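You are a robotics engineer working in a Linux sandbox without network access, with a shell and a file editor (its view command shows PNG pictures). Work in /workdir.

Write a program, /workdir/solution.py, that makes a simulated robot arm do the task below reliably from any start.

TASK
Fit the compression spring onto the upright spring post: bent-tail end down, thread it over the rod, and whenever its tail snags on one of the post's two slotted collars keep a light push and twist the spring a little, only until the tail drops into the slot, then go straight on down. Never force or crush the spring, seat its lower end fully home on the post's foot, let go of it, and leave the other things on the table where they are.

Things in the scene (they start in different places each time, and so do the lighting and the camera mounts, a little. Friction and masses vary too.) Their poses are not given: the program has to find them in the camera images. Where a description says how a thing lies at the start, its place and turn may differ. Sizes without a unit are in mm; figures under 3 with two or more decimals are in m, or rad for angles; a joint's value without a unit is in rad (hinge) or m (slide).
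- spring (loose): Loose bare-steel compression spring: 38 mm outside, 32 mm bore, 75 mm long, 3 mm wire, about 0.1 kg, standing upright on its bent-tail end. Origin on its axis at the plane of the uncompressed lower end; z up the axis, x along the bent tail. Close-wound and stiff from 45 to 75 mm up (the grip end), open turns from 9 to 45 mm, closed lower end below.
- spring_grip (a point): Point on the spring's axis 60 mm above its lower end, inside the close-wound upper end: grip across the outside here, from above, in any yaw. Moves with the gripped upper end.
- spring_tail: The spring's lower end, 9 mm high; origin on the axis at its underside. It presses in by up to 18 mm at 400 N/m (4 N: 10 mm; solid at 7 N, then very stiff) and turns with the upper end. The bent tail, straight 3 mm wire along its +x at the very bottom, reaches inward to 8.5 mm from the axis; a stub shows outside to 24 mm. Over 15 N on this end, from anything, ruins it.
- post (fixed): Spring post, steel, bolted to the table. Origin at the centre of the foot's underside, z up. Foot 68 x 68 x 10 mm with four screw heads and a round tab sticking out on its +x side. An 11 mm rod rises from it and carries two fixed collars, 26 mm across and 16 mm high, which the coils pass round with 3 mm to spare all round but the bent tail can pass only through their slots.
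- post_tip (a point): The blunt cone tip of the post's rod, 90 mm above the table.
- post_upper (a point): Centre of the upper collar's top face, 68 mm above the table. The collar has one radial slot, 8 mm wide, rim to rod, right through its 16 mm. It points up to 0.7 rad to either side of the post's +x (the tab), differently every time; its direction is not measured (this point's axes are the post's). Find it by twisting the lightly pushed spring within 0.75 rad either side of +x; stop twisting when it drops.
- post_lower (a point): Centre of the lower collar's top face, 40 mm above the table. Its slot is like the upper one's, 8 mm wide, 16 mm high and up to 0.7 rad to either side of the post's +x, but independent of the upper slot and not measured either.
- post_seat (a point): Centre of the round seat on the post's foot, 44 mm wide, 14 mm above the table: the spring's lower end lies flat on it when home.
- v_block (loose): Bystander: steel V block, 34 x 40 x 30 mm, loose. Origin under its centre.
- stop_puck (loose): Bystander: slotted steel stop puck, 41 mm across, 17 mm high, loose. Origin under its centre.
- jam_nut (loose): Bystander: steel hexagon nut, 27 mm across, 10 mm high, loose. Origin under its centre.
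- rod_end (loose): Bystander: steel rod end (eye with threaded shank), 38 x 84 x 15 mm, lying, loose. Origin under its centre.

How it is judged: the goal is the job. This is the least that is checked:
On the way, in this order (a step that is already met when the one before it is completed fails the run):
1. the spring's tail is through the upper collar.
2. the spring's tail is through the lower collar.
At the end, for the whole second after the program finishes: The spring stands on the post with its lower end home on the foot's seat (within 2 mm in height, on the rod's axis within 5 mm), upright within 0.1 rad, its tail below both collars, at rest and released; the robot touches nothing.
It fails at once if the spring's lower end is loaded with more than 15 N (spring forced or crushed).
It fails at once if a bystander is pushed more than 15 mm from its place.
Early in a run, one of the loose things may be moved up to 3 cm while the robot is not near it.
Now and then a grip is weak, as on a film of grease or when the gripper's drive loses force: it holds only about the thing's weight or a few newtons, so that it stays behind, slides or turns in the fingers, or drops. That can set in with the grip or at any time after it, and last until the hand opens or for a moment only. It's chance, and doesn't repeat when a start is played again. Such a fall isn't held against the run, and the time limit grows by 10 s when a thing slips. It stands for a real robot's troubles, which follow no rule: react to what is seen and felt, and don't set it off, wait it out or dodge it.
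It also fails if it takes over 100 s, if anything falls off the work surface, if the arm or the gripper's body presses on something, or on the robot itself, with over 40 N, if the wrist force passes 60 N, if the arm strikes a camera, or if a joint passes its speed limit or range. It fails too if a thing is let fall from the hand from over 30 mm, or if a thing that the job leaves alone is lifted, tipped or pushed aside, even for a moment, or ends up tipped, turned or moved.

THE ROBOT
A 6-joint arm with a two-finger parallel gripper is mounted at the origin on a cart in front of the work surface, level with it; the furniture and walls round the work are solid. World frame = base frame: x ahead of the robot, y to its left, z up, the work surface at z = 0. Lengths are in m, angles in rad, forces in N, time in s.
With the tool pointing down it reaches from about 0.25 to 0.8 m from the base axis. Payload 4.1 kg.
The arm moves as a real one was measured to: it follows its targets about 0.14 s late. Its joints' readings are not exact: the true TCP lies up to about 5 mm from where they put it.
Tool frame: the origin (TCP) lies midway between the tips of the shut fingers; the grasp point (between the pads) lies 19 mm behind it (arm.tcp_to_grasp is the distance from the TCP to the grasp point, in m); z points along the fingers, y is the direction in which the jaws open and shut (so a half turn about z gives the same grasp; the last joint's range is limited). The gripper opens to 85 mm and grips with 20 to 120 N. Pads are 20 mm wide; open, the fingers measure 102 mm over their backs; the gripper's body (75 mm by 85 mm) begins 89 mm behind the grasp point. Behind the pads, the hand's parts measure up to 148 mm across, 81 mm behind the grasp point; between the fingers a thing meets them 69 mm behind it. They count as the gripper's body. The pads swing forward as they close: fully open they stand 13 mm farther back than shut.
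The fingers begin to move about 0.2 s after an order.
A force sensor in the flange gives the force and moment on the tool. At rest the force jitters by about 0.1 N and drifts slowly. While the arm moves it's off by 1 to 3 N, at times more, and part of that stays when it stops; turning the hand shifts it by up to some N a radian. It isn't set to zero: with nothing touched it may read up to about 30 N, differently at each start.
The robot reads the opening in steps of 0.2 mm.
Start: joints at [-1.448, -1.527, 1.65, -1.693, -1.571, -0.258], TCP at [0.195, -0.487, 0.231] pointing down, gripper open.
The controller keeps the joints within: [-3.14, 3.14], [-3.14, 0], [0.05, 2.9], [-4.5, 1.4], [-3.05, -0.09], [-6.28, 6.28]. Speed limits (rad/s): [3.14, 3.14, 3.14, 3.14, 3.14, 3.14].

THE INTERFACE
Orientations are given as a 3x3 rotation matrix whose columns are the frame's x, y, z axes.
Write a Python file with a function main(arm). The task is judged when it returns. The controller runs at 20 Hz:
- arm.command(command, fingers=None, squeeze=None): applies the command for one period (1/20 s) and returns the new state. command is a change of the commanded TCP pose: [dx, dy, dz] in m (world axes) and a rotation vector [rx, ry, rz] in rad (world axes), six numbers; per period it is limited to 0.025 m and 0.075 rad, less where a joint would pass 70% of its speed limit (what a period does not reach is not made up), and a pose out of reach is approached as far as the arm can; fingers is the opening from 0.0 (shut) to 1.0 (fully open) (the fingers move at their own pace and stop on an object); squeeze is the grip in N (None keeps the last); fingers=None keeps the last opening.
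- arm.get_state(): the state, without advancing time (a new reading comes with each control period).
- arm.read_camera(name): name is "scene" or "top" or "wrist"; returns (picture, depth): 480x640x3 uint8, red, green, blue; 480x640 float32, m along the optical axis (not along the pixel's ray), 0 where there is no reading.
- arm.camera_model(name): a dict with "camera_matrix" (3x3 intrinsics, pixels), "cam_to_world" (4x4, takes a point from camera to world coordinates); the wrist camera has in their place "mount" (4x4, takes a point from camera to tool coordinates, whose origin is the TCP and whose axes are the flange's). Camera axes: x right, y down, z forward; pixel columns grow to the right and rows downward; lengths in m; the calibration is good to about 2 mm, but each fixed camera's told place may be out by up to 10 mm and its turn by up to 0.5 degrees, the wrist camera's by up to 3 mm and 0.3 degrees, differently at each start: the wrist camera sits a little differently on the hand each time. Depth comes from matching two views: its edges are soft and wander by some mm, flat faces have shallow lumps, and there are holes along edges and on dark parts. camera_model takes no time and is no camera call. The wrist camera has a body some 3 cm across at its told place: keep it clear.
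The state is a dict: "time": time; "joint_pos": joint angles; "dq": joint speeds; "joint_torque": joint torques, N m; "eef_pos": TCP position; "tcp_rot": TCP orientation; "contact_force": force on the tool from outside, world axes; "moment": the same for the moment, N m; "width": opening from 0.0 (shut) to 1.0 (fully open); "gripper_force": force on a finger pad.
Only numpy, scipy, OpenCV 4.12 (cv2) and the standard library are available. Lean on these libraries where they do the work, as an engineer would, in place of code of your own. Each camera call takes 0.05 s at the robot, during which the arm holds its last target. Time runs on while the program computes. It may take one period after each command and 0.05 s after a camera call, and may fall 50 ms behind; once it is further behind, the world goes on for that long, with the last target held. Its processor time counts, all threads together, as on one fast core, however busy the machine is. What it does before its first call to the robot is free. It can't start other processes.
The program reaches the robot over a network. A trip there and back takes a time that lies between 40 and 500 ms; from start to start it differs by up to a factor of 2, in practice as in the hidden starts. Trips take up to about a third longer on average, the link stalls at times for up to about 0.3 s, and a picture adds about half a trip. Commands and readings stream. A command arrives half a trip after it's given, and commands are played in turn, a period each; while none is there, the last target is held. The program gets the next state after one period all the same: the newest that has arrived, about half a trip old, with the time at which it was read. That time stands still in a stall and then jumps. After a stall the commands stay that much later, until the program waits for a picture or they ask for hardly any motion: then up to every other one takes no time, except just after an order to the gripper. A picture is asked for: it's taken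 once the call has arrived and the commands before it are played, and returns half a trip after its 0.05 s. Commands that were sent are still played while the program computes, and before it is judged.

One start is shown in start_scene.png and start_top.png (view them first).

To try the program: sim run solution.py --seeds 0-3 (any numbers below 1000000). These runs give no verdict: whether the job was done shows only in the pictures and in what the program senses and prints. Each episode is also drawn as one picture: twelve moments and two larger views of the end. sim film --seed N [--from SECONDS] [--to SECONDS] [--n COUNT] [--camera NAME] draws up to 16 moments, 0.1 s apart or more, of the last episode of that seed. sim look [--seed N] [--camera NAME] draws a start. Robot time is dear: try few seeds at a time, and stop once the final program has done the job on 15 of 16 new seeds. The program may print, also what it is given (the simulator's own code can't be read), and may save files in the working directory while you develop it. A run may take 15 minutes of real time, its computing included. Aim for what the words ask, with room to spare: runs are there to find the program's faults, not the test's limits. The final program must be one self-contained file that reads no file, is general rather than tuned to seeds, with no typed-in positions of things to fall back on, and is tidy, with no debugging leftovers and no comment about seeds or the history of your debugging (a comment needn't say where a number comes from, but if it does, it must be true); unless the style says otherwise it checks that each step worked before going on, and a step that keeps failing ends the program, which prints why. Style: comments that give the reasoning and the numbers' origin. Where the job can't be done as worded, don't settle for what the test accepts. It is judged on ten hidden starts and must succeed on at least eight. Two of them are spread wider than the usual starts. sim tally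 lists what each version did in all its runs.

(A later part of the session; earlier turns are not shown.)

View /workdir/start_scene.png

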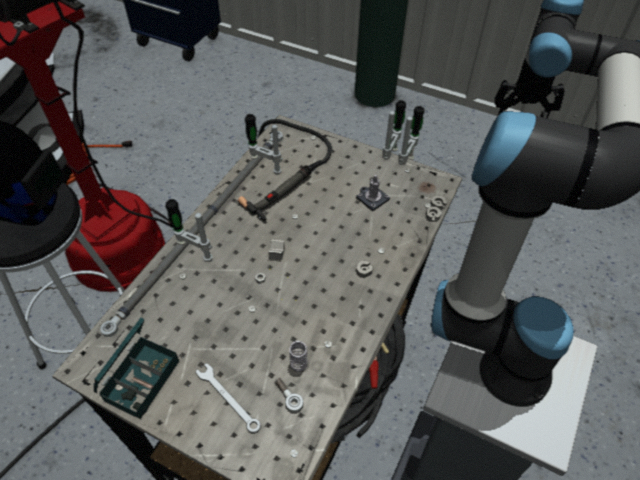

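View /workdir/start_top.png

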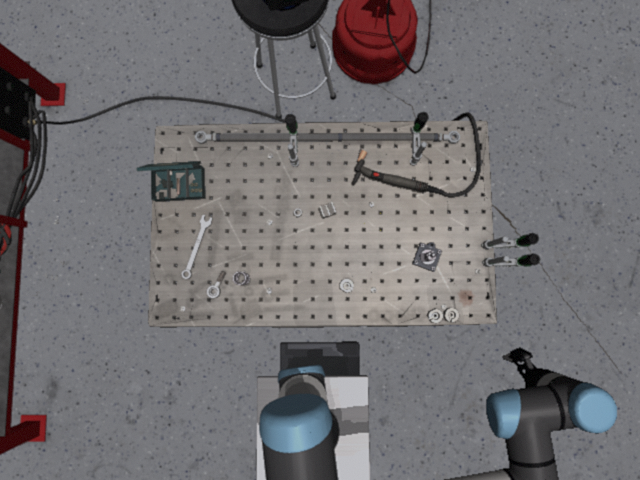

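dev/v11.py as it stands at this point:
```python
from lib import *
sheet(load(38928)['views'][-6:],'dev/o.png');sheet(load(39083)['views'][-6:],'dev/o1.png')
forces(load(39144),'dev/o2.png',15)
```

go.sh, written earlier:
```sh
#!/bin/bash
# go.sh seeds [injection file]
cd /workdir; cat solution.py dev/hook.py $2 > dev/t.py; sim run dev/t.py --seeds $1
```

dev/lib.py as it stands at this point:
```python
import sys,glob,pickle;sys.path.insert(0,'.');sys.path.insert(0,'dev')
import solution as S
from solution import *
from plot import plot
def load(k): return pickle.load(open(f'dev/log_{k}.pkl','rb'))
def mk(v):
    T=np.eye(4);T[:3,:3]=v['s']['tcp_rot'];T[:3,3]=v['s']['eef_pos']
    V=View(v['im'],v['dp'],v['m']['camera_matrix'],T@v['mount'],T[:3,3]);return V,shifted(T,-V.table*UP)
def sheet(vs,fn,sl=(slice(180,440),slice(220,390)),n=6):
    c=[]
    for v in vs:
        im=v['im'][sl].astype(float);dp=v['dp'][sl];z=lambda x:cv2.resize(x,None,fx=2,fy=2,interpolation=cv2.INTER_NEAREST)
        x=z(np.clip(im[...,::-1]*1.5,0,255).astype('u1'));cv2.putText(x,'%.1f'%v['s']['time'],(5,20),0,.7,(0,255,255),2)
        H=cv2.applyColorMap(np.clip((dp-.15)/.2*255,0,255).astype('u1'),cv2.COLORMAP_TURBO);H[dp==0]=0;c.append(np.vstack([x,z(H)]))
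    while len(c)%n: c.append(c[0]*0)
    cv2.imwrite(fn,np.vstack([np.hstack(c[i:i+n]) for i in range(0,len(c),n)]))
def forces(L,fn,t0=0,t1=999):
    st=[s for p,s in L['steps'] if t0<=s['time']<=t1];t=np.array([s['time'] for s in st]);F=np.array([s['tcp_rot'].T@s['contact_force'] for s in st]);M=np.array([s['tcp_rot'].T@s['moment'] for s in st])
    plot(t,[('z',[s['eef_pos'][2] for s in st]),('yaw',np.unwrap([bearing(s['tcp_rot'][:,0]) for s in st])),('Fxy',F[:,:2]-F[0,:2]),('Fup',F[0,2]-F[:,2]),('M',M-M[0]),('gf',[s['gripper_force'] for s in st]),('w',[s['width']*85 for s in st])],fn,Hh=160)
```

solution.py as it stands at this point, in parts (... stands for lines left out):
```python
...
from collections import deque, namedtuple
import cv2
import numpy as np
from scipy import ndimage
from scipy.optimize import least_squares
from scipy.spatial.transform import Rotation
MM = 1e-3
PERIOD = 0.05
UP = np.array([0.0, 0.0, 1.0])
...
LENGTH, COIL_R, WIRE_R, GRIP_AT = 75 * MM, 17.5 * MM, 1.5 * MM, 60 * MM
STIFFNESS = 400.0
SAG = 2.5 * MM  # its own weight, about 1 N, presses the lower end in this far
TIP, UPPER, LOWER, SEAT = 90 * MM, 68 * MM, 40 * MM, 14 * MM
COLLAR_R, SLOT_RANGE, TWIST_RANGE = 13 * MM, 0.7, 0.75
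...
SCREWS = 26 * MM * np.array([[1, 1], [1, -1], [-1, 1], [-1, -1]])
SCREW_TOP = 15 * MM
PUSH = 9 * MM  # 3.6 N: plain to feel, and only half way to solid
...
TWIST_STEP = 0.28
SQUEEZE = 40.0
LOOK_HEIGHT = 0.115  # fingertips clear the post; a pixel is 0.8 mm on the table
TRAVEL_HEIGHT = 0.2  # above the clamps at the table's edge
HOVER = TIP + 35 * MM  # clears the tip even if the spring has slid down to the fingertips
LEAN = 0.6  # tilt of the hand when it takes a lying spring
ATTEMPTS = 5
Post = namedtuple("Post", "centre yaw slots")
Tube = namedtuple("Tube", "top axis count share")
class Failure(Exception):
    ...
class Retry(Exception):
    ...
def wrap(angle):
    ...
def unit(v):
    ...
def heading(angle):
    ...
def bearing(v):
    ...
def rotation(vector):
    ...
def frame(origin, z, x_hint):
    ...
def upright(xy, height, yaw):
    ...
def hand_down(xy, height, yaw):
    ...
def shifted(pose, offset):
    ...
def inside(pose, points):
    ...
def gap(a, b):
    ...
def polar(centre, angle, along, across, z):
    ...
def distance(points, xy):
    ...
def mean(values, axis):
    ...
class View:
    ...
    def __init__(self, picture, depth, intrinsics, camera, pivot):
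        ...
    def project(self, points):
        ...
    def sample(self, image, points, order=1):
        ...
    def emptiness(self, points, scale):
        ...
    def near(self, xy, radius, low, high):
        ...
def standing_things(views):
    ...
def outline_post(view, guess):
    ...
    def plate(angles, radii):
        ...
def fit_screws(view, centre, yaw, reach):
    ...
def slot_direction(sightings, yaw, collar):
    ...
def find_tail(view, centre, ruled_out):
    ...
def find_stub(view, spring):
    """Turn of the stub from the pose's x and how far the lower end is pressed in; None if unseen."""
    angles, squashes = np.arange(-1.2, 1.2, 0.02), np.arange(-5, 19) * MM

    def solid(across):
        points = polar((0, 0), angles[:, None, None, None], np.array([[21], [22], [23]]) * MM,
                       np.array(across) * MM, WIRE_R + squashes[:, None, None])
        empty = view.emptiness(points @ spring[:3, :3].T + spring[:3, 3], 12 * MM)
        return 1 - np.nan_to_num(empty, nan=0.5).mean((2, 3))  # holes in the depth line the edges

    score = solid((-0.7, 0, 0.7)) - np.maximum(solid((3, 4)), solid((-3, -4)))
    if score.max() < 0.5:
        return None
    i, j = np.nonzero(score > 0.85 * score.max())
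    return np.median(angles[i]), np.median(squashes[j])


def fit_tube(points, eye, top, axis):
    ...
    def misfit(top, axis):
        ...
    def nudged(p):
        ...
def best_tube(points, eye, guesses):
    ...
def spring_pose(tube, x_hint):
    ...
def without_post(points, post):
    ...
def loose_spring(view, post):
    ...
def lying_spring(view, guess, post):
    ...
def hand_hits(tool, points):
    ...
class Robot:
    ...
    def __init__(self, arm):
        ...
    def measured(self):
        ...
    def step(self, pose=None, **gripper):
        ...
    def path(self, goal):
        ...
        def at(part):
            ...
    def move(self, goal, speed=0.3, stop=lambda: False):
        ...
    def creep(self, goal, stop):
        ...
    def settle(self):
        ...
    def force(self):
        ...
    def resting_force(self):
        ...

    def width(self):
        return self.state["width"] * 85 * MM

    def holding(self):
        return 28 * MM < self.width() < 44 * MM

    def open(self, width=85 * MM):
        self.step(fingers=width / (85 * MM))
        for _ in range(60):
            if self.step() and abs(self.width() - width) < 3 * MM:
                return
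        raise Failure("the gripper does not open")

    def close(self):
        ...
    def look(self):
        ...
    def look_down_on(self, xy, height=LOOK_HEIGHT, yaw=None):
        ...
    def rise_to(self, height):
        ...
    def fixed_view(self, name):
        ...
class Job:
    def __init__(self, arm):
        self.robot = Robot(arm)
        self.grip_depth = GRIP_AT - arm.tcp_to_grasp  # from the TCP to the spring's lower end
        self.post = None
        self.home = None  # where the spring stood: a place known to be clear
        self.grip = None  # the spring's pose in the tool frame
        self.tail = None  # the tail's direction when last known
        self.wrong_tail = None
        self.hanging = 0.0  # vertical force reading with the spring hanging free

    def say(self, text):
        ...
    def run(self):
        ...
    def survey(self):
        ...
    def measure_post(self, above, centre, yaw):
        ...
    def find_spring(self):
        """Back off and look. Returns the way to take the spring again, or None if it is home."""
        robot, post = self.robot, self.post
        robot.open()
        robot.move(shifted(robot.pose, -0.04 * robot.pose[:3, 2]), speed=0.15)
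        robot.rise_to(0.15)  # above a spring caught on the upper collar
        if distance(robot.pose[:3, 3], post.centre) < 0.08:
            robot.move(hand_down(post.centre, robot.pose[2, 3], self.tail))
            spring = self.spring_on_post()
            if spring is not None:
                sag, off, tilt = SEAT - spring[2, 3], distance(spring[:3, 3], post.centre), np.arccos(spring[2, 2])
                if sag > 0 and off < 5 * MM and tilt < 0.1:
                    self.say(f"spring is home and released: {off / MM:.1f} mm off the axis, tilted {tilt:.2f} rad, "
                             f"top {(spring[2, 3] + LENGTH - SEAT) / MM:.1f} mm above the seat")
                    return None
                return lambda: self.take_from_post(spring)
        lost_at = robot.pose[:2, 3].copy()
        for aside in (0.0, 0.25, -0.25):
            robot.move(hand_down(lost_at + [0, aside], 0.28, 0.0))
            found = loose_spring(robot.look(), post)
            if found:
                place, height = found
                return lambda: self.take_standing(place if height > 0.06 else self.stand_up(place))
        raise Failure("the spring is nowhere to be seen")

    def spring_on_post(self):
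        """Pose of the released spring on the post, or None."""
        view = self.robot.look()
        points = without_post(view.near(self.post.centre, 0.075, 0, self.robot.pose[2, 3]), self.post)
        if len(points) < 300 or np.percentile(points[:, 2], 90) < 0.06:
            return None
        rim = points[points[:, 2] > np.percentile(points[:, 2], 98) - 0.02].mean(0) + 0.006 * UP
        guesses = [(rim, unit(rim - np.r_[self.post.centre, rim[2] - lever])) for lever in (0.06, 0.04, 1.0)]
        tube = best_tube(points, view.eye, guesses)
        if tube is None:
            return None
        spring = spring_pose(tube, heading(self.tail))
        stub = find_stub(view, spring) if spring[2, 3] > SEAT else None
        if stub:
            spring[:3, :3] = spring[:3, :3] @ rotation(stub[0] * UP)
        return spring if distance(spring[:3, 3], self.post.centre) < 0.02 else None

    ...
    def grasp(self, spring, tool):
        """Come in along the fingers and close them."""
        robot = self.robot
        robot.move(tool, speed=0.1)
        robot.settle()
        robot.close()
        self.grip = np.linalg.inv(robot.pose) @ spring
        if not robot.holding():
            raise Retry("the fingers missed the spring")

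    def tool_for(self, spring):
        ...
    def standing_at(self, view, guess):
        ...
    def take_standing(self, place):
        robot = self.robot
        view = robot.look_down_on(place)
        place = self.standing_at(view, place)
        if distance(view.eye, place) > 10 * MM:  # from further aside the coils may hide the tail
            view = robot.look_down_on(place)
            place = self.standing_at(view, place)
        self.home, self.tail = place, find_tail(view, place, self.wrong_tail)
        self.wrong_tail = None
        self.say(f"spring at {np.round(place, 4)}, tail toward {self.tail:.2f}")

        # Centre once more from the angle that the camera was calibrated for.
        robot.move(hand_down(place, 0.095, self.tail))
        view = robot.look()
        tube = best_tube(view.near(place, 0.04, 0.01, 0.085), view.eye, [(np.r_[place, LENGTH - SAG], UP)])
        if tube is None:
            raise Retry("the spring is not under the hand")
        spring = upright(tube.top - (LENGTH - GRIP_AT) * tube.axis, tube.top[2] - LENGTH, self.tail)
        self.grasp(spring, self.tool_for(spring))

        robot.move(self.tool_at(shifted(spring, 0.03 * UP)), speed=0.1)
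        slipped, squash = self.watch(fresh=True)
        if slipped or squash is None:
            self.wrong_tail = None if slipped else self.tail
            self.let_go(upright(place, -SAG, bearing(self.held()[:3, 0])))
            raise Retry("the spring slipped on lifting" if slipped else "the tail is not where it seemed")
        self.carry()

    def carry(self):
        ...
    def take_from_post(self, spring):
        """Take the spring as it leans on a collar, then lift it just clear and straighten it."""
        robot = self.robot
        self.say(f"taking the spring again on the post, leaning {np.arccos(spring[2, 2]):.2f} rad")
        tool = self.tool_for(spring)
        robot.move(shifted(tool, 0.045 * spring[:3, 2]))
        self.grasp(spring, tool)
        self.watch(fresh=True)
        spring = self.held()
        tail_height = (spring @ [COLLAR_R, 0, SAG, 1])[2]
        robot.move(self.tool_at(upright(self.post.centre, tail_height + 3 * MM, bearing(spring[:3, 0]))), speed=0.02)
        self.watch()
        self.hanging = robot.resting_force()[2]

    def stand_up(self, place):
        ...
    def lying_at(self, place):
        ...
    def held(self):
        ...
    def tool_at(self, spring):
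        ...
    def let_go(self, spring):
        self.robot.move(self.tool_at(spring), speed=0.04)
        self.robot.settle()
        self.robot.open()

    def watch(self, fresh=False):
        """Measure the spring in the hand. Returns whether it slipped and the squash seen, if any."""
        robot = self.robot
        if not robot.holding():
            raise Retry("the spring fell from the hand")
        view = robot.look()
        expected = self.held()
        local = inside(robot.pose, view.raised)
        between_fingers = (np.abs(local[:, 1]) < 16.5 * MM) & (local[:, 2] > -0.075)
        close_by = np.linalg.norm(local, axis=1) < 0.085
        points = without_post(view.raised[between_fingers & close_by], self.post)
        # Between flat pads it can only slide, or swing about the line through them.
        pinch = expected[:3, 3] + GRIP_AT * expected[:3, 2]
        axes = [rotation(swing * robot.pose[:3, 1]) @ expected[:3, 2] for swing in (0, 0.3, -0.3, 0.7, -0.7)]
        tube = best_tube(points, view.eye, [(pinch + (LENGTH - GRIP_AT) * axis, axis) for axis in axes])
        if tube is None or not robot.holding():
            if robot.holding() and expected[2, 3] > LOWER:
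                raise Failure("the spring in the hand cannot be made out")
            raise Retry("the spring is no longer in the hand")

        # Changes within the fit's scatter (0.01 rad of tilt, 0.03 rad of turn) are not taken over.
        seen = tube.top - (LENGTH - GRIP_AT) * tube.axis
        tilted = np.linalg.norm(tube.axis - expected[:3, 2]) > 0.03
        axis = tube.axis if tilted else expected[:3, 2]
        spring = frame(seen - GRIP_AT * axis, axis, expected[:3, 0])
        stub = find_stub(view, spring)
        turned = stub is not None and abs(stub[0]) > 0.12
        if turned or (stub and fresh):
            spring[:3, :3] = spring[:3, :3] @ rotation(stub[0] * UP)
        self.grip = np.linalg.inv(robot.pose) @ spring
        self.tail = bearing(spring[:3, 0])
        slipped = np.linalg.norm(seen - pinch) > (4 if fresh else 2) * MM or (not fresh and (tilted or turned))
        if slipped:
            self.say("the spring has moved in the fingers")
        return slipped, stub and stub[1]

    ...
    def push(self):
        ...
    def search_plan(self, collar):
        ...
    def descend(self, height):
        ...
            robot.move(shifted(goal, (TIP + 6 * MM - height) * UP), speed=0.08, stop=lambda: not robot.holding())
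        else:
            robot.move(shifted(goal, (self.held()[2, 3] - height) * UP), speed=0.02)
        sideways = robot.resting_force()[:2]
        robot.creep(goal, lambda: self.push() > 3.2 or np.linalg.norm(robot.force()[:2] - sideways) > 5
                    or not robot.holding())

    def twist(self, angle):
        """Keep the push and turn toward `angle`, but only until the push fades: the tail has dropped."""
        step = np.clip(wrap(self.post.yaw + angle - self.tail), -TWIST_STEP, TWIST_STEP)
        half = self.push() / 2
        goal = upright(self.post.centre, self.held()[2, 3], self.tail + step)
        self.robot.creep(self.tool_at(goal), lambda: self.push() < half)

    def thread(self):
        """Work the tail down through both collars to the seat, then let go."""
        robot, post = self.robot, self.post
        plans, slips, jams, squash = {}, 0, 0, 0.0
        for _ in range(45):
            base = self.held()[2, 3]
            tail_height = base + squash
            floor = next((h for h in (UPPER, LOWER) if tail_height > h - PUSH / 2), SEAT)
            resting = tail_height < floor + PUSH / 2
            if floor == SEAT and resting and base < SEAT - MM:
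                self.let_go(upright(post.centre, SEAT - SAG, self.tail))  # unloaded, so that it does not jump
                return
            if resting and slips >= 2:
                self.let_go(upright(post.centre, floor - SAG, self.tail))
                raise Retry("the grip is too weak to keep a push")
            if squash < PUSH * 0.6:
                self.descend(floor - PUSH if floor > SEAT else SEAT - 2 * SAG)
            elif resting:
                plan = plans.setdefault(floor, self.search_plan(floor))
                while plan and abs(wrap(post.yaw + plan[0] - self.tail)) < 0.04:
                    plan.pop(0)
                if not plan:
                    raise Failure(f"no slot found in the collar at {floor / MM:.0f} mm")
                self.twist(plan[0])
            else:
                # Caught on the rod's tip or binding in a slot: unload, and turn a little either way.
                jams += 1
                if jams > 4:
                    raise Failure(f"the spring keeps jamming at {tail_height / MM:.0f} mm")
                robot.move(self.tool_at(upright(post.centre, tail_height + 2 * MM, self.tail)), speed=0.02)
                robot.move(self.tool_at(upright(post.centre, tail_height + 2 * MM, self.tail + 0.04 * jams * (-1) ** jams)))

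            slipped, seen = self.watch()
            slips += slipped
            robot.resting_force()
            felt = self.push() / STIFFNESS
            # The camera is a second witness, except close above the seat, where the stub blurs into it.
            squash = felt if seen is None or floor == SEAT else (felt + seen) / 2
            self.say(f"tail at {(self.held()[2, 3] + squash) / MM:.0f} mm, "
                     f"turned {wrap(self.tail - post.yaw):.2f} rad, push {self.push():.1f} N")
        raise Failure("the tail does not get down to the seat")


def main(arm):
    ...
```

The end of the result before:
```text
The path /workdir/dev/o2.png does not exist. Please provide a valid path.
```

```bash
cd /workdir; sed -i 's/^from solution import \*/from solution import *\nsys.modules["program"]=S/' dev/lib.py; python3 dev/v11.py && echo ok
```

```text
ok
```

View /workdir/dev/o.png

View /workdir/dev/o1.png

View /workdir/dev/o2.png

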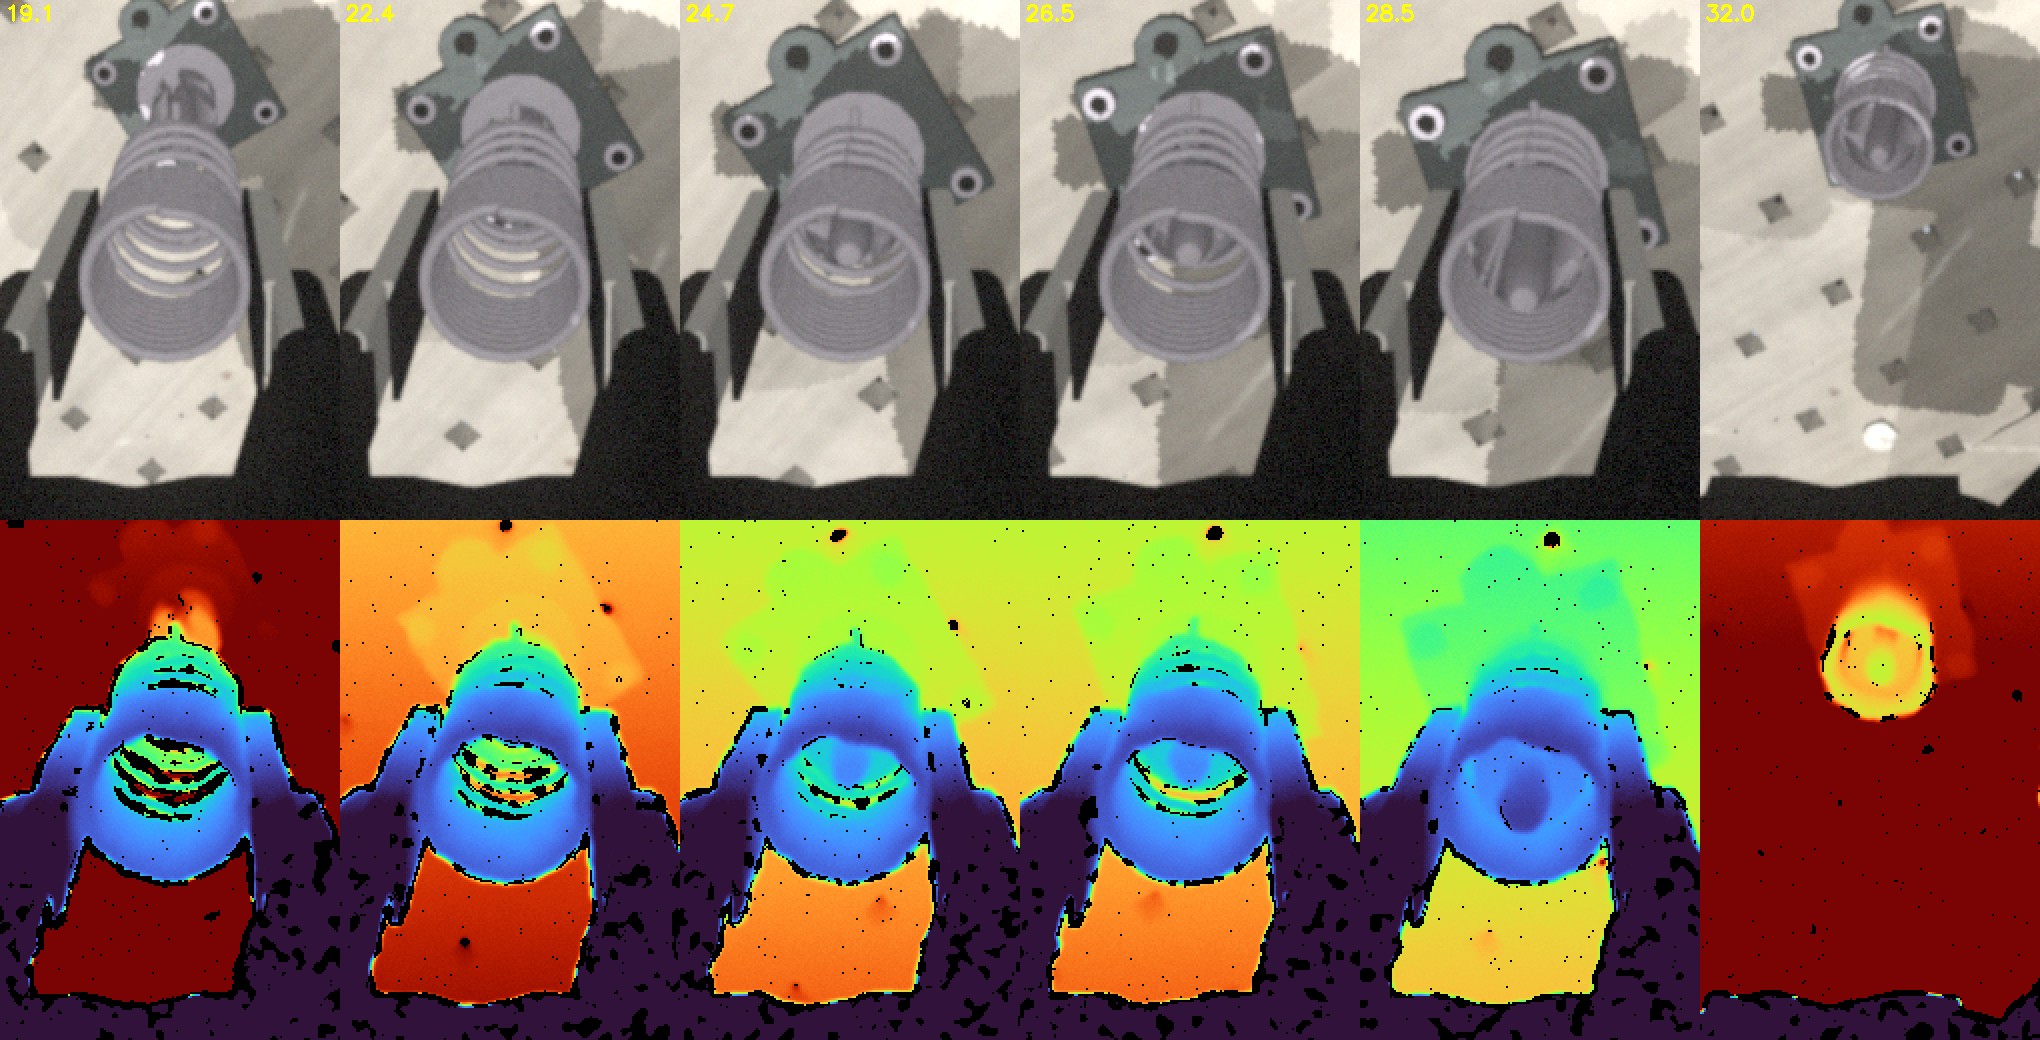

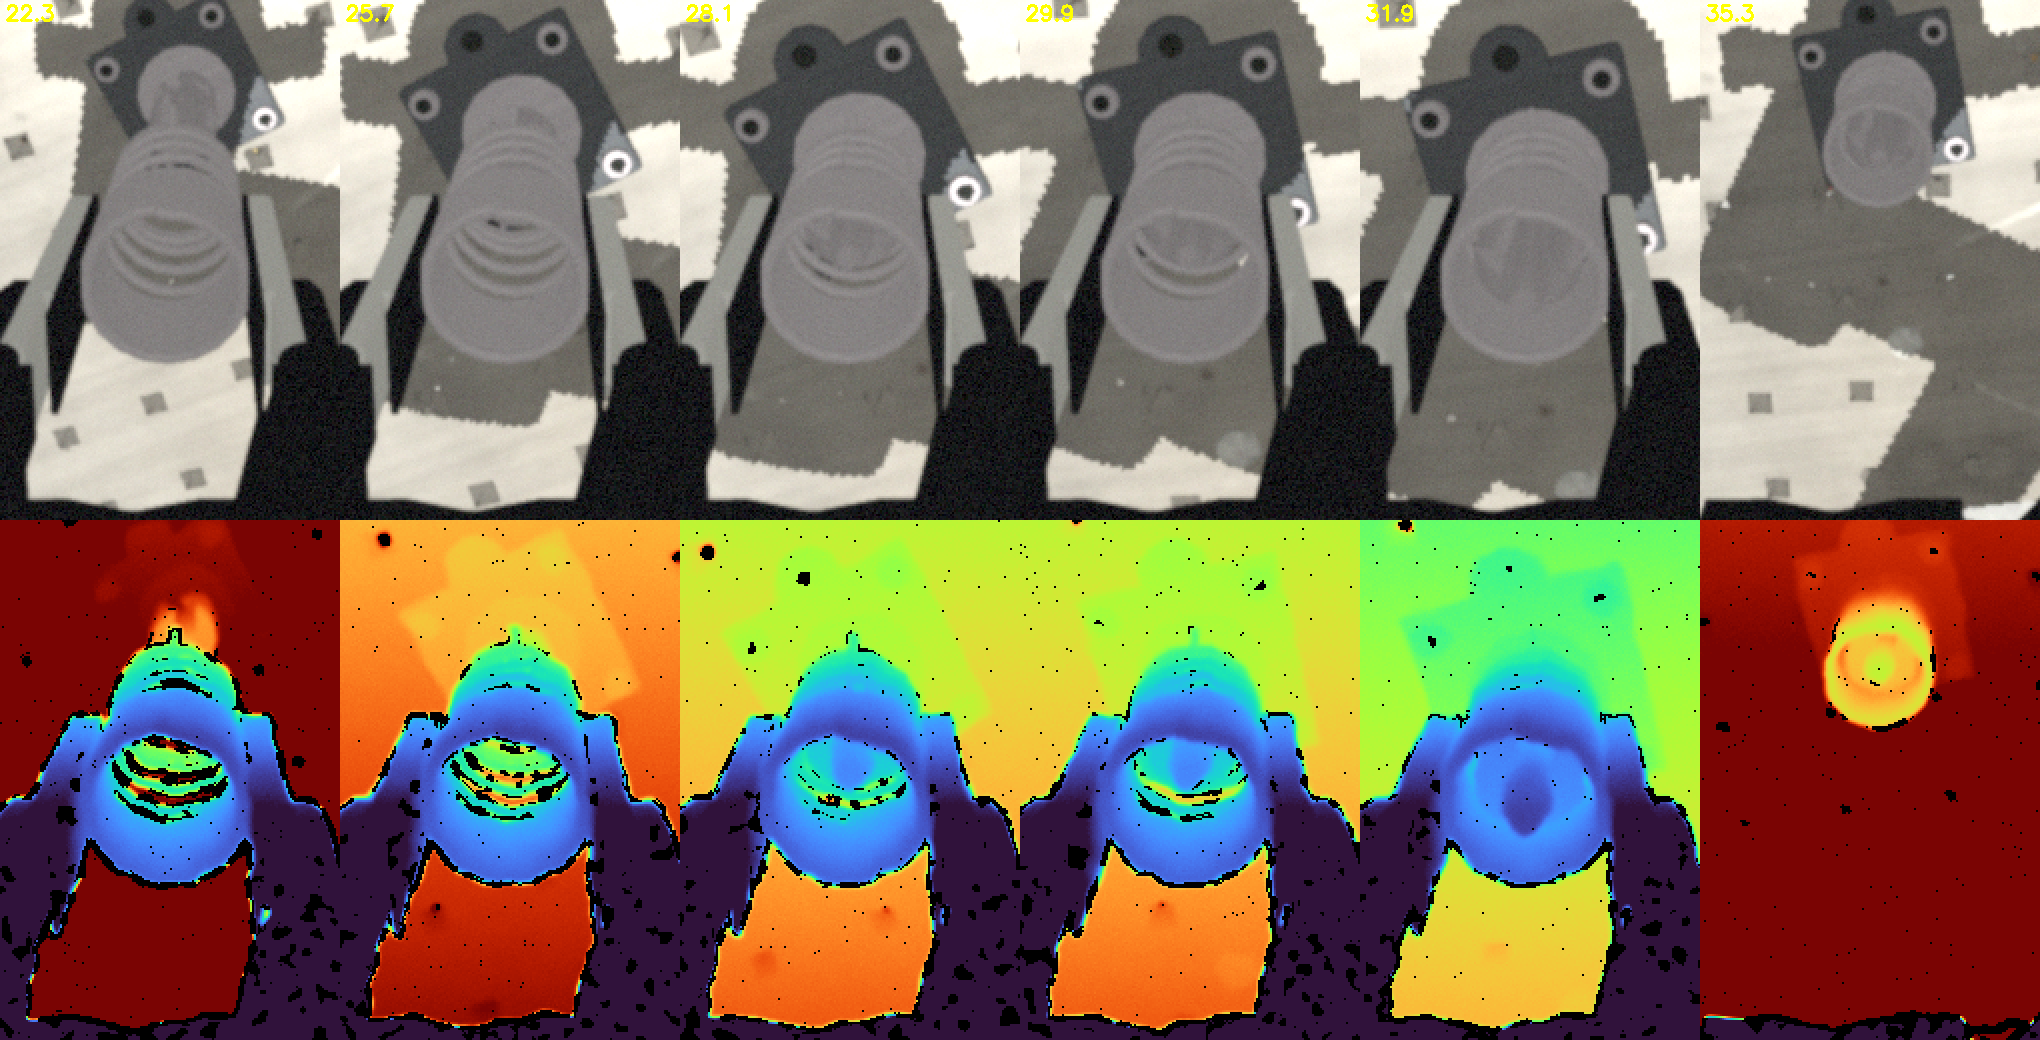

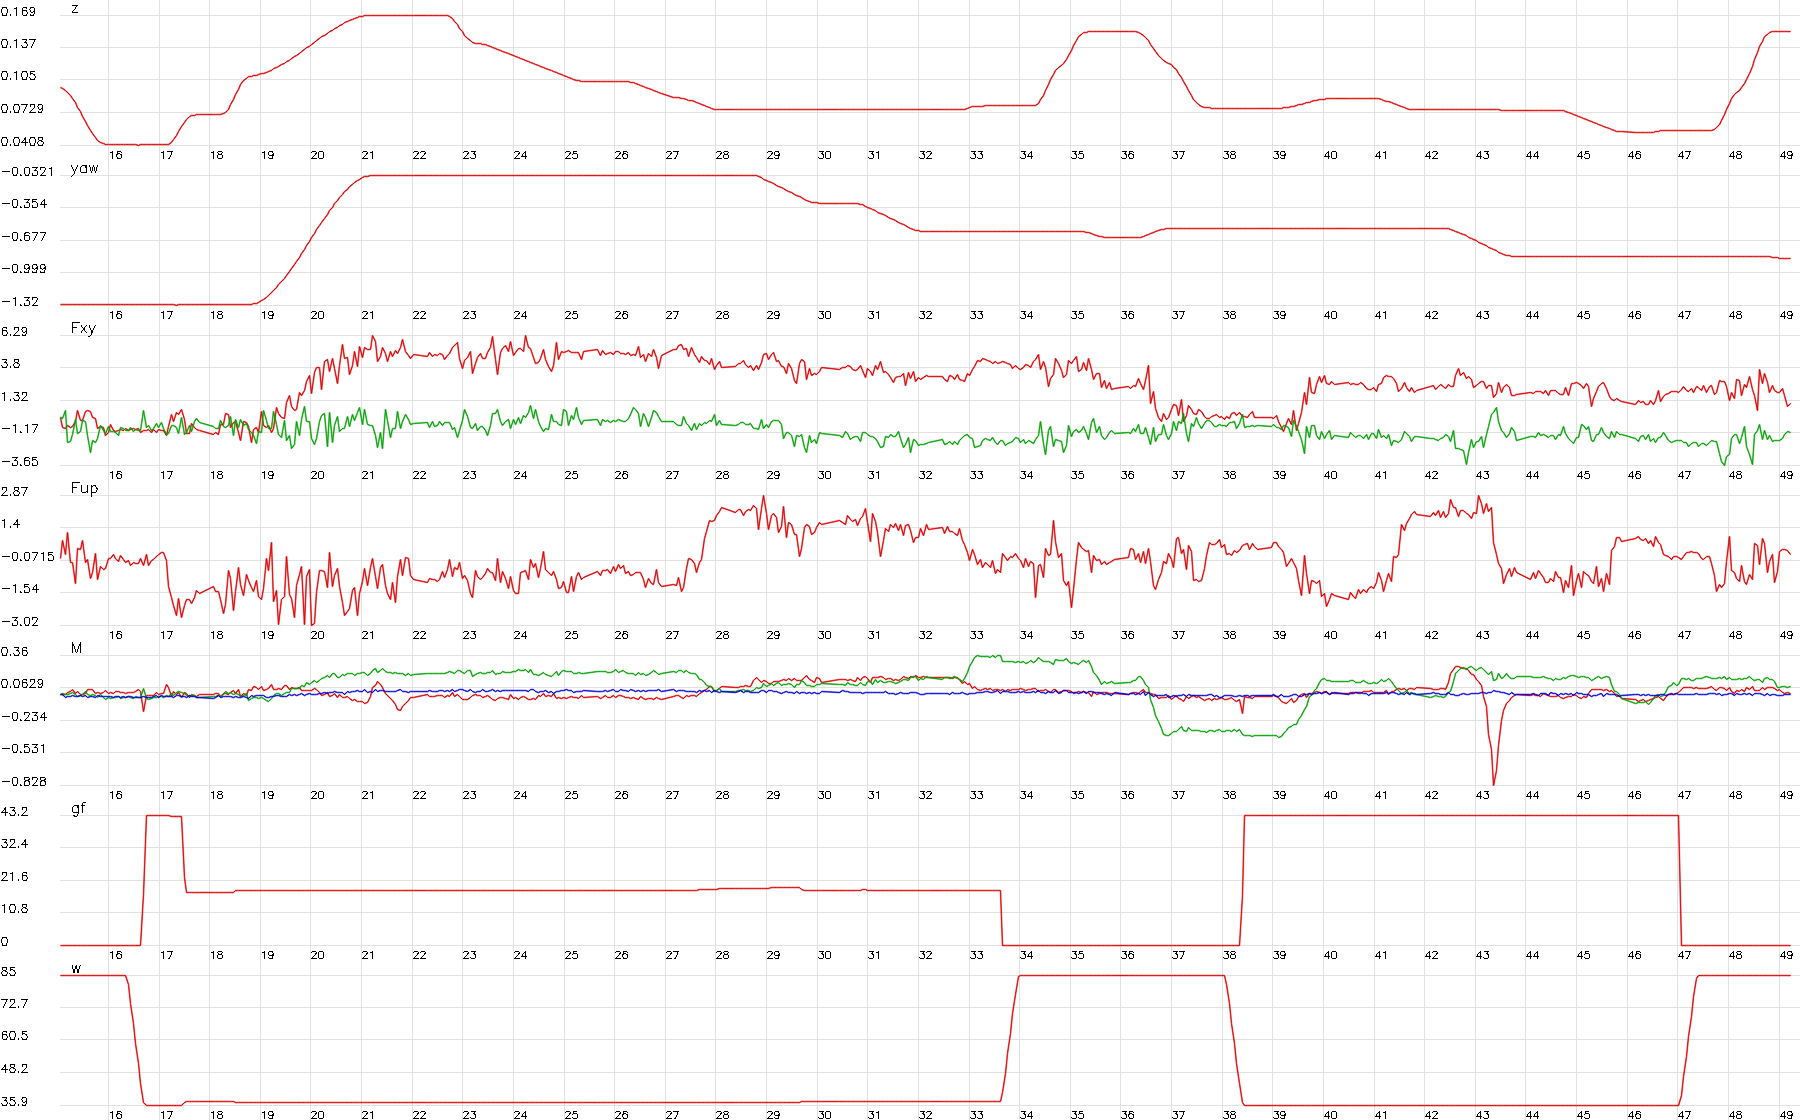

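```bash
cd /workdir; cat > dev/v12.py <<'E'
from lib import *
def stub(view, spring, scale, radii):
    angles, squashes = np.arange(-1.2, 1.2, 0.02), np.arange(-5, 19) * MM
    def solid(across):
        points = polar((0, 0), angles[:, None, None, None], np.array(radii)[:,None] * MM, np.array(across) * MM, WIRE_R + squashes[:, None, None])
        empty = view.emptiness(points @ spring[:3, :3].T + spring[:3, 3], scale * MM)
        return 1 - np.nan_to_num(empty, nan=0.5).mean((2, 3))
    score = solid((-0.7, 0, 0.7)) - np.maximum(solid((3, 4)), solid((-3, -4)))
    i, j = np.nonzero(score > 0.85 * score.max());a=np.median(angles[i])
    return '%.2f/%.2f a%5.2f s%4.1f'%(score.max(),score[abs(angles-a)>.2].max(),a,np.median(squashes[j])*1e3)
for k in sys.argv[1:]:
    L=load(k);vs=L['views']
    for i,v in enumerate(vs[:-1]):
        if v['n']=='wrist' and .3<v['s']['width']<.5:
            V,T=mk(v);sp=T@vs[i+1]['grip']
            print('%.1f z%4.0f'%(v['s']['time'],sp[2,3]*1e3),' | '.join(stub(V,sp,s,r) for s,r in((12,(21,22,23)),(20,(21,22,23)),(30,(21,22,23)),(20,(20,21,22,23)))))
    print()
E
python3 dev/v12.py 39144 39083 38928
```

```text
17.8 z  26 0.65/0.22 a 0.00 s 1.5 | 0.79/0.29 a 0.00 s 3.0 | 0.83/0.26 a 0.01 s 4.0 | 0.80/0.25 a 0.00 s 1.5
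22.0 z 125 0.54/0.33 a 0.04 s 0.5 | 0.65/0.33 a 0.04 s 2.0 | 0.76/0.33 a 0.04 s 3.0 | 0.67/0.25 a 0.04 s 0.5
25.4 z  59 0.66/0.27 a 0.04 s 1.0 | 0.73/0.20 a 0.04 s 2.0 | 0.76/0.19 a 0.04 s 4.0 | 0.79/0.17 a 0.06 s 1.0
28.1 z  32 0.76/0.27 a 0.08 s 8.0 | 0.86/0.24 a 0.08 s 8.0 | 0.84/0.16 a 0.08 s10.0 | 0.87/0.21 a 0.08 s 6.5
30.1 z  33 0.78/0.12 a 0.06 s 5.0 | 0.87/0.12 a 0.06 s 6.0 | 0.88/0.17 a 0.06 s 8.0 | 0.88/0.17 a 0.06 s 5.0
32.2 z  34 0.77/0.36 a 0.02 s 4.0 | 0.86/0.33 a 0.02 s 5.0 | 0.80/0.27 a 0.02 s 7.0 | 0.89/0.27 a 0.04 s 4.0
38.7 z  34 0.92/0.37 a 0.00 s 1.0 | 0.95/0.32 a 0.00 s 1.0 | 0.89/0.26 a 0.00 s 3.0 | 0.96/0.29 a 0.00 s 0.0
40.2 z  42 1.00/0.27 a 0.00 s-2.0 | 1.00/0.24 a 0.02 s-1.0 | 0.93/0.22 a 0.00 s 0.0 | 0.99/0.20 a 0.02 s-2.0
41.8 z  32 0.53/0.22 a 0.00 s11.0 | 0.72/0.22 a 0.00 s12.0 | 0.80/0.22 a 0.00 s12.0 | 0.75/0.24 a 0.00 s11.0
43.8 z  31 0.70/0.13 a-0.04 s 2.5 | 0.80/0.13 a-0.02 s 3.0 | 0.63/0.15 a-0.02 s 6.0 | 0.82/0.15 a-0.02 s 3.0
45.9 z  10 0.23/0.11 a-0.04 s 8.5 | 0.14/0.08 a-0.04 s 9.0 | 0.09/0.05 a-0.04 s 9.0 | 0.12/0.09 a-0.02 s 9.0

16.6 z  26 0.67/0.22 a 0.00 s 0.0 | 0.73/0.22 a 0.00 s 1.0 | 0.78/0.15 a-0.02 s 4.0 | 0.77/0.17 a 0.00 s 0.0
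22.3 z 125 0.44/0.33 a-0.06 s 4.5 | 0.53/0.33 a-0.05 s 5.5 | 0.59/0.33 a-0.04 s 7.0 | 0.55/0.37 a-0.04 s 5.0
25.7 z  60 0.39/0.17 a-0.04 s 2.0 | 0.58/0.12 a-0.04 s 3.0 | 0.70/0.11 a-0.04 s 5.0 | 0.62/0.12 a-0.04 s 1.5
28.1 z  31 0.57/0.11 a-0.02 s11.0 | 0.72/0.11 a-0.02 s11.0 | 0.79/0.12 a-0.02 s12.0 | 0.75/0.14 a-0.02 s10.0
29.9 z  31 0.56/0.11 a 0.02 s 2.0 | 0.65/0.11 a 0.00 s 3.0 | 0.61/0.10 a-0.02 s 8.0 | 0.70/0.12 a-0.01 s 2.0
31.9 z   9 0.23/0.11 a-0.02 s 9.5 | 0.14/0.07 a-0.02 s 9.5 | 0.09/0.04 a-0.02 s 9.0 | 0.13/0.06 a-0.01 s 6.0

15.2 z  26 0.61/0.50 a-0.02 s 1.0 | 0.77/0.50 a 0.00 s 1.0 | 0.85/0.50 a 0.00 s 3.0 | 0.81/0.50 a 0.00 s 0.0
19.1 z 124 0.38/0.31 a 0.00 s 3.0 | 0.55/0.31 a-0.04 s 4.0 | 0.70/0.31 a-0.04 s 4.0 | 0.55/0.28 a-0.04 s 1.0
22.4 z  59 0.42/0.22 a-0.02 s 1.0 | 0.58/0.22 a-0.04 s 4.5 | 0.72/0.22 a-0.04 s 4.5 | 0.63/0.17 a-0.04 s 3.0
24.7 z  32 0.76/0.11 a-0.06 s 7.0 | 0.86/0.07 a-0.05 s 7.5 | 0.82/0.09 a-0.06 s10.5 | 0.88/0.14 a-0.05 s 7.5
26.5 z  31 1.00/0.18 a 0.00 s-2.0 | 0.93/0.13 a-0.01 s 0.0 | 0.62/0.13 a-0.01 s 0.5 | 0.79/0.14 a 0.00 s-1.5
28.5 z  10 0.46/0.10 a-0.04 s 9.0 | 0.28/0.08 a-0.04 s10.0 | 0.20/0.06 a-0.04 s10.0 | 0.25/0.11 a-0.04 s 9.0
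```

```bash
cd /workdir; python3 - <<'E'
s=open('solution.py').read()
def rep(a,b):
    global s
    assert s.count(a)==1,a
    s=s.replace(a,b)
rep("np.array([[21], [22], [23]]) * MM","np.arange(20, 24)[:, None] * MM")
rep("spring[:3, 3], 12 * MM)\n        return 1 - np.nan_to_num(empty, nan=0.5)","spring[:3, 3], 20 * MM)\n        return 1 - np.nan_to_num(empty, nan=0.65)")
rep("    if score.max() < 0.5:","    if score.max() < 0.42:  # a stub gives 0.55 and more, a hole in the depth 0.35")
rep('''    def open(self''','''    def firm(self):
        return self.state["gripper_force"] > 0.85 * SQUEEZE

    def open(self''')
rep('''        self.tail = None  # the''','''        self.square = False  # it was taken standing and has not swung since: its tilt is known
        self.tail = None  # the''')
# find_spring
a=s.index('        robot.open()\n        robot.move(shifted(robot.pose, -0.04');b=s.index('        lost_at =')
s=s[:a]+'''        robot.open()
        robot.move(shifted(robot.pose, -0.05 * robot.pose[:3, 2]), speed=0.15)
        if distance(robot.pose[:3, 3], post.centre) < 0.09:
            robot.rise_to(LOOK_HEIGHT)
            robot.move(hand_down(post.centre, robot.pose[2, 3], self.tail))
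            spring = self.spring_on_post()
            if spring is not None:
                off = distance(spring[:3, 3] + spring[:3, 2] * GRIP_AT, post.centre)
                tilt = np.arccos(spring[2, 2])
                if spring[2, 3] < SEAT and off < 5 * MM and tilt < 0.1:
                    self.say(f"spring is home and released: {off / MM:.1f} mm off the axis, tilted {tilt:.2f} rad, "
                             f"top {(spring[2, 3] + LENGTH - SEAT) / MM:.1f} mm above the seat")
                    return None
                return lambda: self.take_from_post(spring)
        robot.rise_to(0.15)
'''+s[b:]
rep("points = without_post(view.near(self.post.centre, 0.075, 0, self.robot.pose[2, 3]), self.post)",
    "points = view.near(self.post.centre, 0.075, 0, TIP + LENGTH)\n        points = without_post(points[inside(self.robot.pose, points)[:, 2] > -5 * MM], self.post)")
rep('''        self.grip = np.linalg.inv(robot.pose) @ spring
        if not robot.holding():''','''        self.grip, self.square = np.linalg.inv(robot.pose) @ spring, spring[2, 2] == 1
        if not robot.holding():''')
a=s.index('        # Centre once more');b=s.index('    def carry')
s=s[:a]+'''        for tries_left in (2, 1, 0):
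            # Centre once more from the angle that the camera was calibrated for.
            robot.move(hand_down(place, 0.095, self.tail))
            view = robot.look()
            tube = best_tube(view.near(place, 0.04, 0.01, 0.085), view.eye, [(np.r_[place, LENGTH - SAG], UP)])
            if tube is None or tube.axis[2] < 0.99:
                raise Retry("the spring is not under the hand")
            place = (tube.top - (LENGTH - GRIP_AT) * tube.axis)[:2]
            spring = upright(place, tube.top[2] - LENGTH, self.tail)
            self.grasp(spring, self.tool_for(spring))

            robot.move(self.tool_at(shifted(spring, 0.03 * UP)), speed=0.1)
            slipped, squash = self.watch(fresh=True)
            if not slipped and squash is not None and (robot.firm() or not tries_left):
                return self.carry()
            self.let_go(upright(place, -SAG, self.tail))
            if not slipped and squash is None:
                self.wrong_tail = self.tail
                raise Retry("the tail is not where it seemed")
            self.say("the grip is weak; taking the spring again")
        raise Retry("the spring keeps slipping")

'''+s[b:]
rep('''        self.say(f"taking the spring again on the post, leaning {np.arccos(spring[2, 2]):.2f} rad")
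        tool = self.tool_for(spring)
        robot.move(shifted(tool, 0.045 * spring[:3, 2]))
        self.grasp(spring, tool)
''','''        robot.move(shifted(self.tool_for(spring), 0.045 * spring[:3, 2]))
        spring = self.spring_on_post()
        if spring is None:
            raise Retry("the spring is not under the hand")
        self.say(f"taking the spring again on the post, leaning {np.arccos(spring[2, 2]):.2f} rad")
        self.grasp(spring, self.tool_for(spring))
''')
rep('''        # Changes within the fit's scatter (0.01 rad of tilt, 0.03 rad of turn) are not taken over.
''','''        # The fit scatters by 0.01 rad in tilt and 0.04 rad in turn: three times that is a slip.
''')
rep('''        axis = tube.axis if tilted else expected[:3, 2]
''','''        self.square = self.square and not tilted
        axis = expected[:3, 2] if self.square else tube.axis
''')
a=s.index('    def twist(');b=s.index('    def thread')
s=s[:a]+'''    def twist(self, angle):
        """Keep the push and turn toward `angle`, but only until the push fades: the tail has dropped.

        Returns False if the tail met a slot's wall instead, having been part way in already.
        """
        robot, start = self.robot, self.held()
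        step = np.clip(wrap(self.post.yaw + angle - self.tail), -TWIST_STEP, TWIST_STEP)
        half, before = self.push() / 2, robot.force()
        blocked = lambda: (before - robot.force()) @ start[:3, 1] * np.sign(step) > 5  # friction gives 2 N
        robot.creep(self.tool_at(upright(self.post.centre, start[2, 3], self.tail + step)),
                    lambda: self.push() < half or blocked())
        if not blocked():
            return True
        back = bearing(self.held()[:3, 0]) - 0.18 * np.sign(step)  # the overshoot and some play
        robot.move(self.tool_at(upright(self.post.centre, start[2, 3], back)))
        return False

'''+s[b:]
rep("                self.twist(plan[0])\n","                if not self.twist(plan[0]):\n                    plan.pop(0)\n")
rep('''            # The camera is a second witness, except close above the seat, where the stub blurs into it.
            squash = felt if seen is None or floor == SEAT else (felt + seen) / 2''',
'''            # The camera is a second, coarser witness, except by the seat, where the stub blurs into it.
            squash = felt if seen is None or floor == SEAT else (2 * felt + seen) / 3''')
open('solution.py','w').write(s)
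E
cat > dev/i_carry.py <<'E'
def inject(p):
    j=p.job
    if j.grip is not None and not LOG.get('done') and j.robot.holding() and distance(j.robot.pose[:3,3],j.home)>0.08:
        LOG['done']=1;p.force_fingers=[.55]*8+[None];j.say('INJECT drop in carry')
E
cat > dev/i_hover.py <<'E'
def inject(p):
    j=p.job
    if j.hanging and not LOG.get('done') and j.held()[2,3]<0.12:
        LOG['done']=1;p.force_fingers=[.5]*8+[None];j.say('INJECT drop over post')
E
dev/go.sh 5,6 dev/i_carry.py; dev/go.sh 7 dev/i_hover.py
```

```text
seed 5: ran (46.44 s, 0.07 s of it while the program computed)
  peaks (forces smoothed over 0.04 s; joint_speed as a share of its limit): {'wrist_N': 3.19, 'joint_speed': 0.38}
  printed:
      8.5 s  post at [ 0.5493 -0.0913], yaw -0.18; slots seem to be at -0.70 and -0.36
     11.3 s  spring at [0.4315 0.0928], tail toward 1.68
     18.8 s  INJECT drop in carry
     19.2 s  the spring fell from the hand
     25.4 s  spring at [0.4797 0.0049], tail toward -0.00
     36.5 s  tail at 60 mm, turned -0.70 rad, push 0.9 N | tilt [-0.004 -0.002] n 0.89 0.91 stub [-0.02 -0.5 ] grip [ 0.1  0.1 41. ] gf 43.21
     39.0 s  tail at 40 mm, turned -0.70 rad, push 3.3 N | tilt [-0.004  0.004] n 0.90 0.93 stub [-0.02  8.  ] grip [ 0.4 -0.1 40.6] gf 43.53
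     40.4 s  tail at 33 mm, turned -0.54 rad, push 1.0 N | tilt [-0.01  -0.002] n 0.90 0.92 stub [0.02 1.  ] grip [ 0.1  0.1 41.1] gf 43.22
     42.5 s  tail at 16 mm, turned -0.54 rad, push 2.6 N | tilt [-0.012  0.003] n 0.94 0.97 stub None grip [ 0.2  0.  40.6] gf 43.34
     44.8 s  spring is home and released: 0.3 mm off the axis, tilted 0.03 rad, top 71.5 mm above the seat
    log 36495 mount corr [-2.2 -0.7]
seed 6: ran (29.92 s)
  peaks (forces smoothed over 0.04 s; joint_speed as a share of its limit): {'wrist_N': 1.6, 'joint_speed': 0.39}
  printed:
      8.3 s  post at [ 0.611  -0.1241], yaw -0.11; slots seem to be at -0.22 and 0.46
     10.9 s  spring at [0.5733 0.1329], tail toward -0.76
     17.6 s  INJECT drop in carry
     18.1 s  the spring fell from the hand
     28.4 s  giving up: the fallen spring does not come to rest
    log 37096 mount corr [ 0.1 -0.7]
seed 5 drawn, picture: /workdir/pics/film_12_5.png
seed 6 drawn, picture: /workdir/pics/film_12_6.png
2 run
seed 7: ran (40.59 s, 0.06 s of it while the program computed)
  peaks (forces smoothed over 0.04 s; joint_speed as a share of its limit): {'wrist_N': 2.79, 'joint_speed': 0.39}
  printed:
      8.1 s  post at [ 0.5998 -0.2507], yaw -0.23; slots seem to be at 0.42 and -0.36
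     10.9 s  spring at [0.4709 0.1777], tail toward 1.14
     20.8 s  INJECT drop over post
     21.6 s  the spring fell from the hand
     24.9 s  taking the spring again on the post, leaning 0.24 rad
     30.5 s  tail at 40 mm, turned 0.33 rad, push 3.7 N | tilt [-0.011  0.001] n 0.91 0.92 stub [0.06 8.  ] grip [ 0.7  0.1 41.5] gf 43.01
     32.5 s  tail at 41 mm, turned 0.05 rad, push 3.9 N | tilt [-0.011 -0.007] n 0.91 0.94 stub [0.04 9.5 ] grip [ 1.5 -0.4 41.5] gf 43.05
     34.1 s  tail at 33 mm, turned -0.17 rad, push 0.4 N | tilt [ 0.012 -0.002] n 0.90 0.91 stub [0.04 4.  ] grip [ 0.4 -0.4 41.7] gf 42.82
     36.3 s  tail at 14 mm, turned -0.17 rad, push 1.8 N | tilt [-0.002  0.005] n 0.94 0.96 stub None grip [ 0.8  0.1 41.3] gf 42.95
     39.0 s  spring is home and released: 0.5 mm off the axis, tilted 0.01 rad, top 71.3 mm above the seat
    log 38658 mount corr [-0.2  0.8]
seed 7 drawn, picture: /workdir/pics/film_13_7.png
1 run
```

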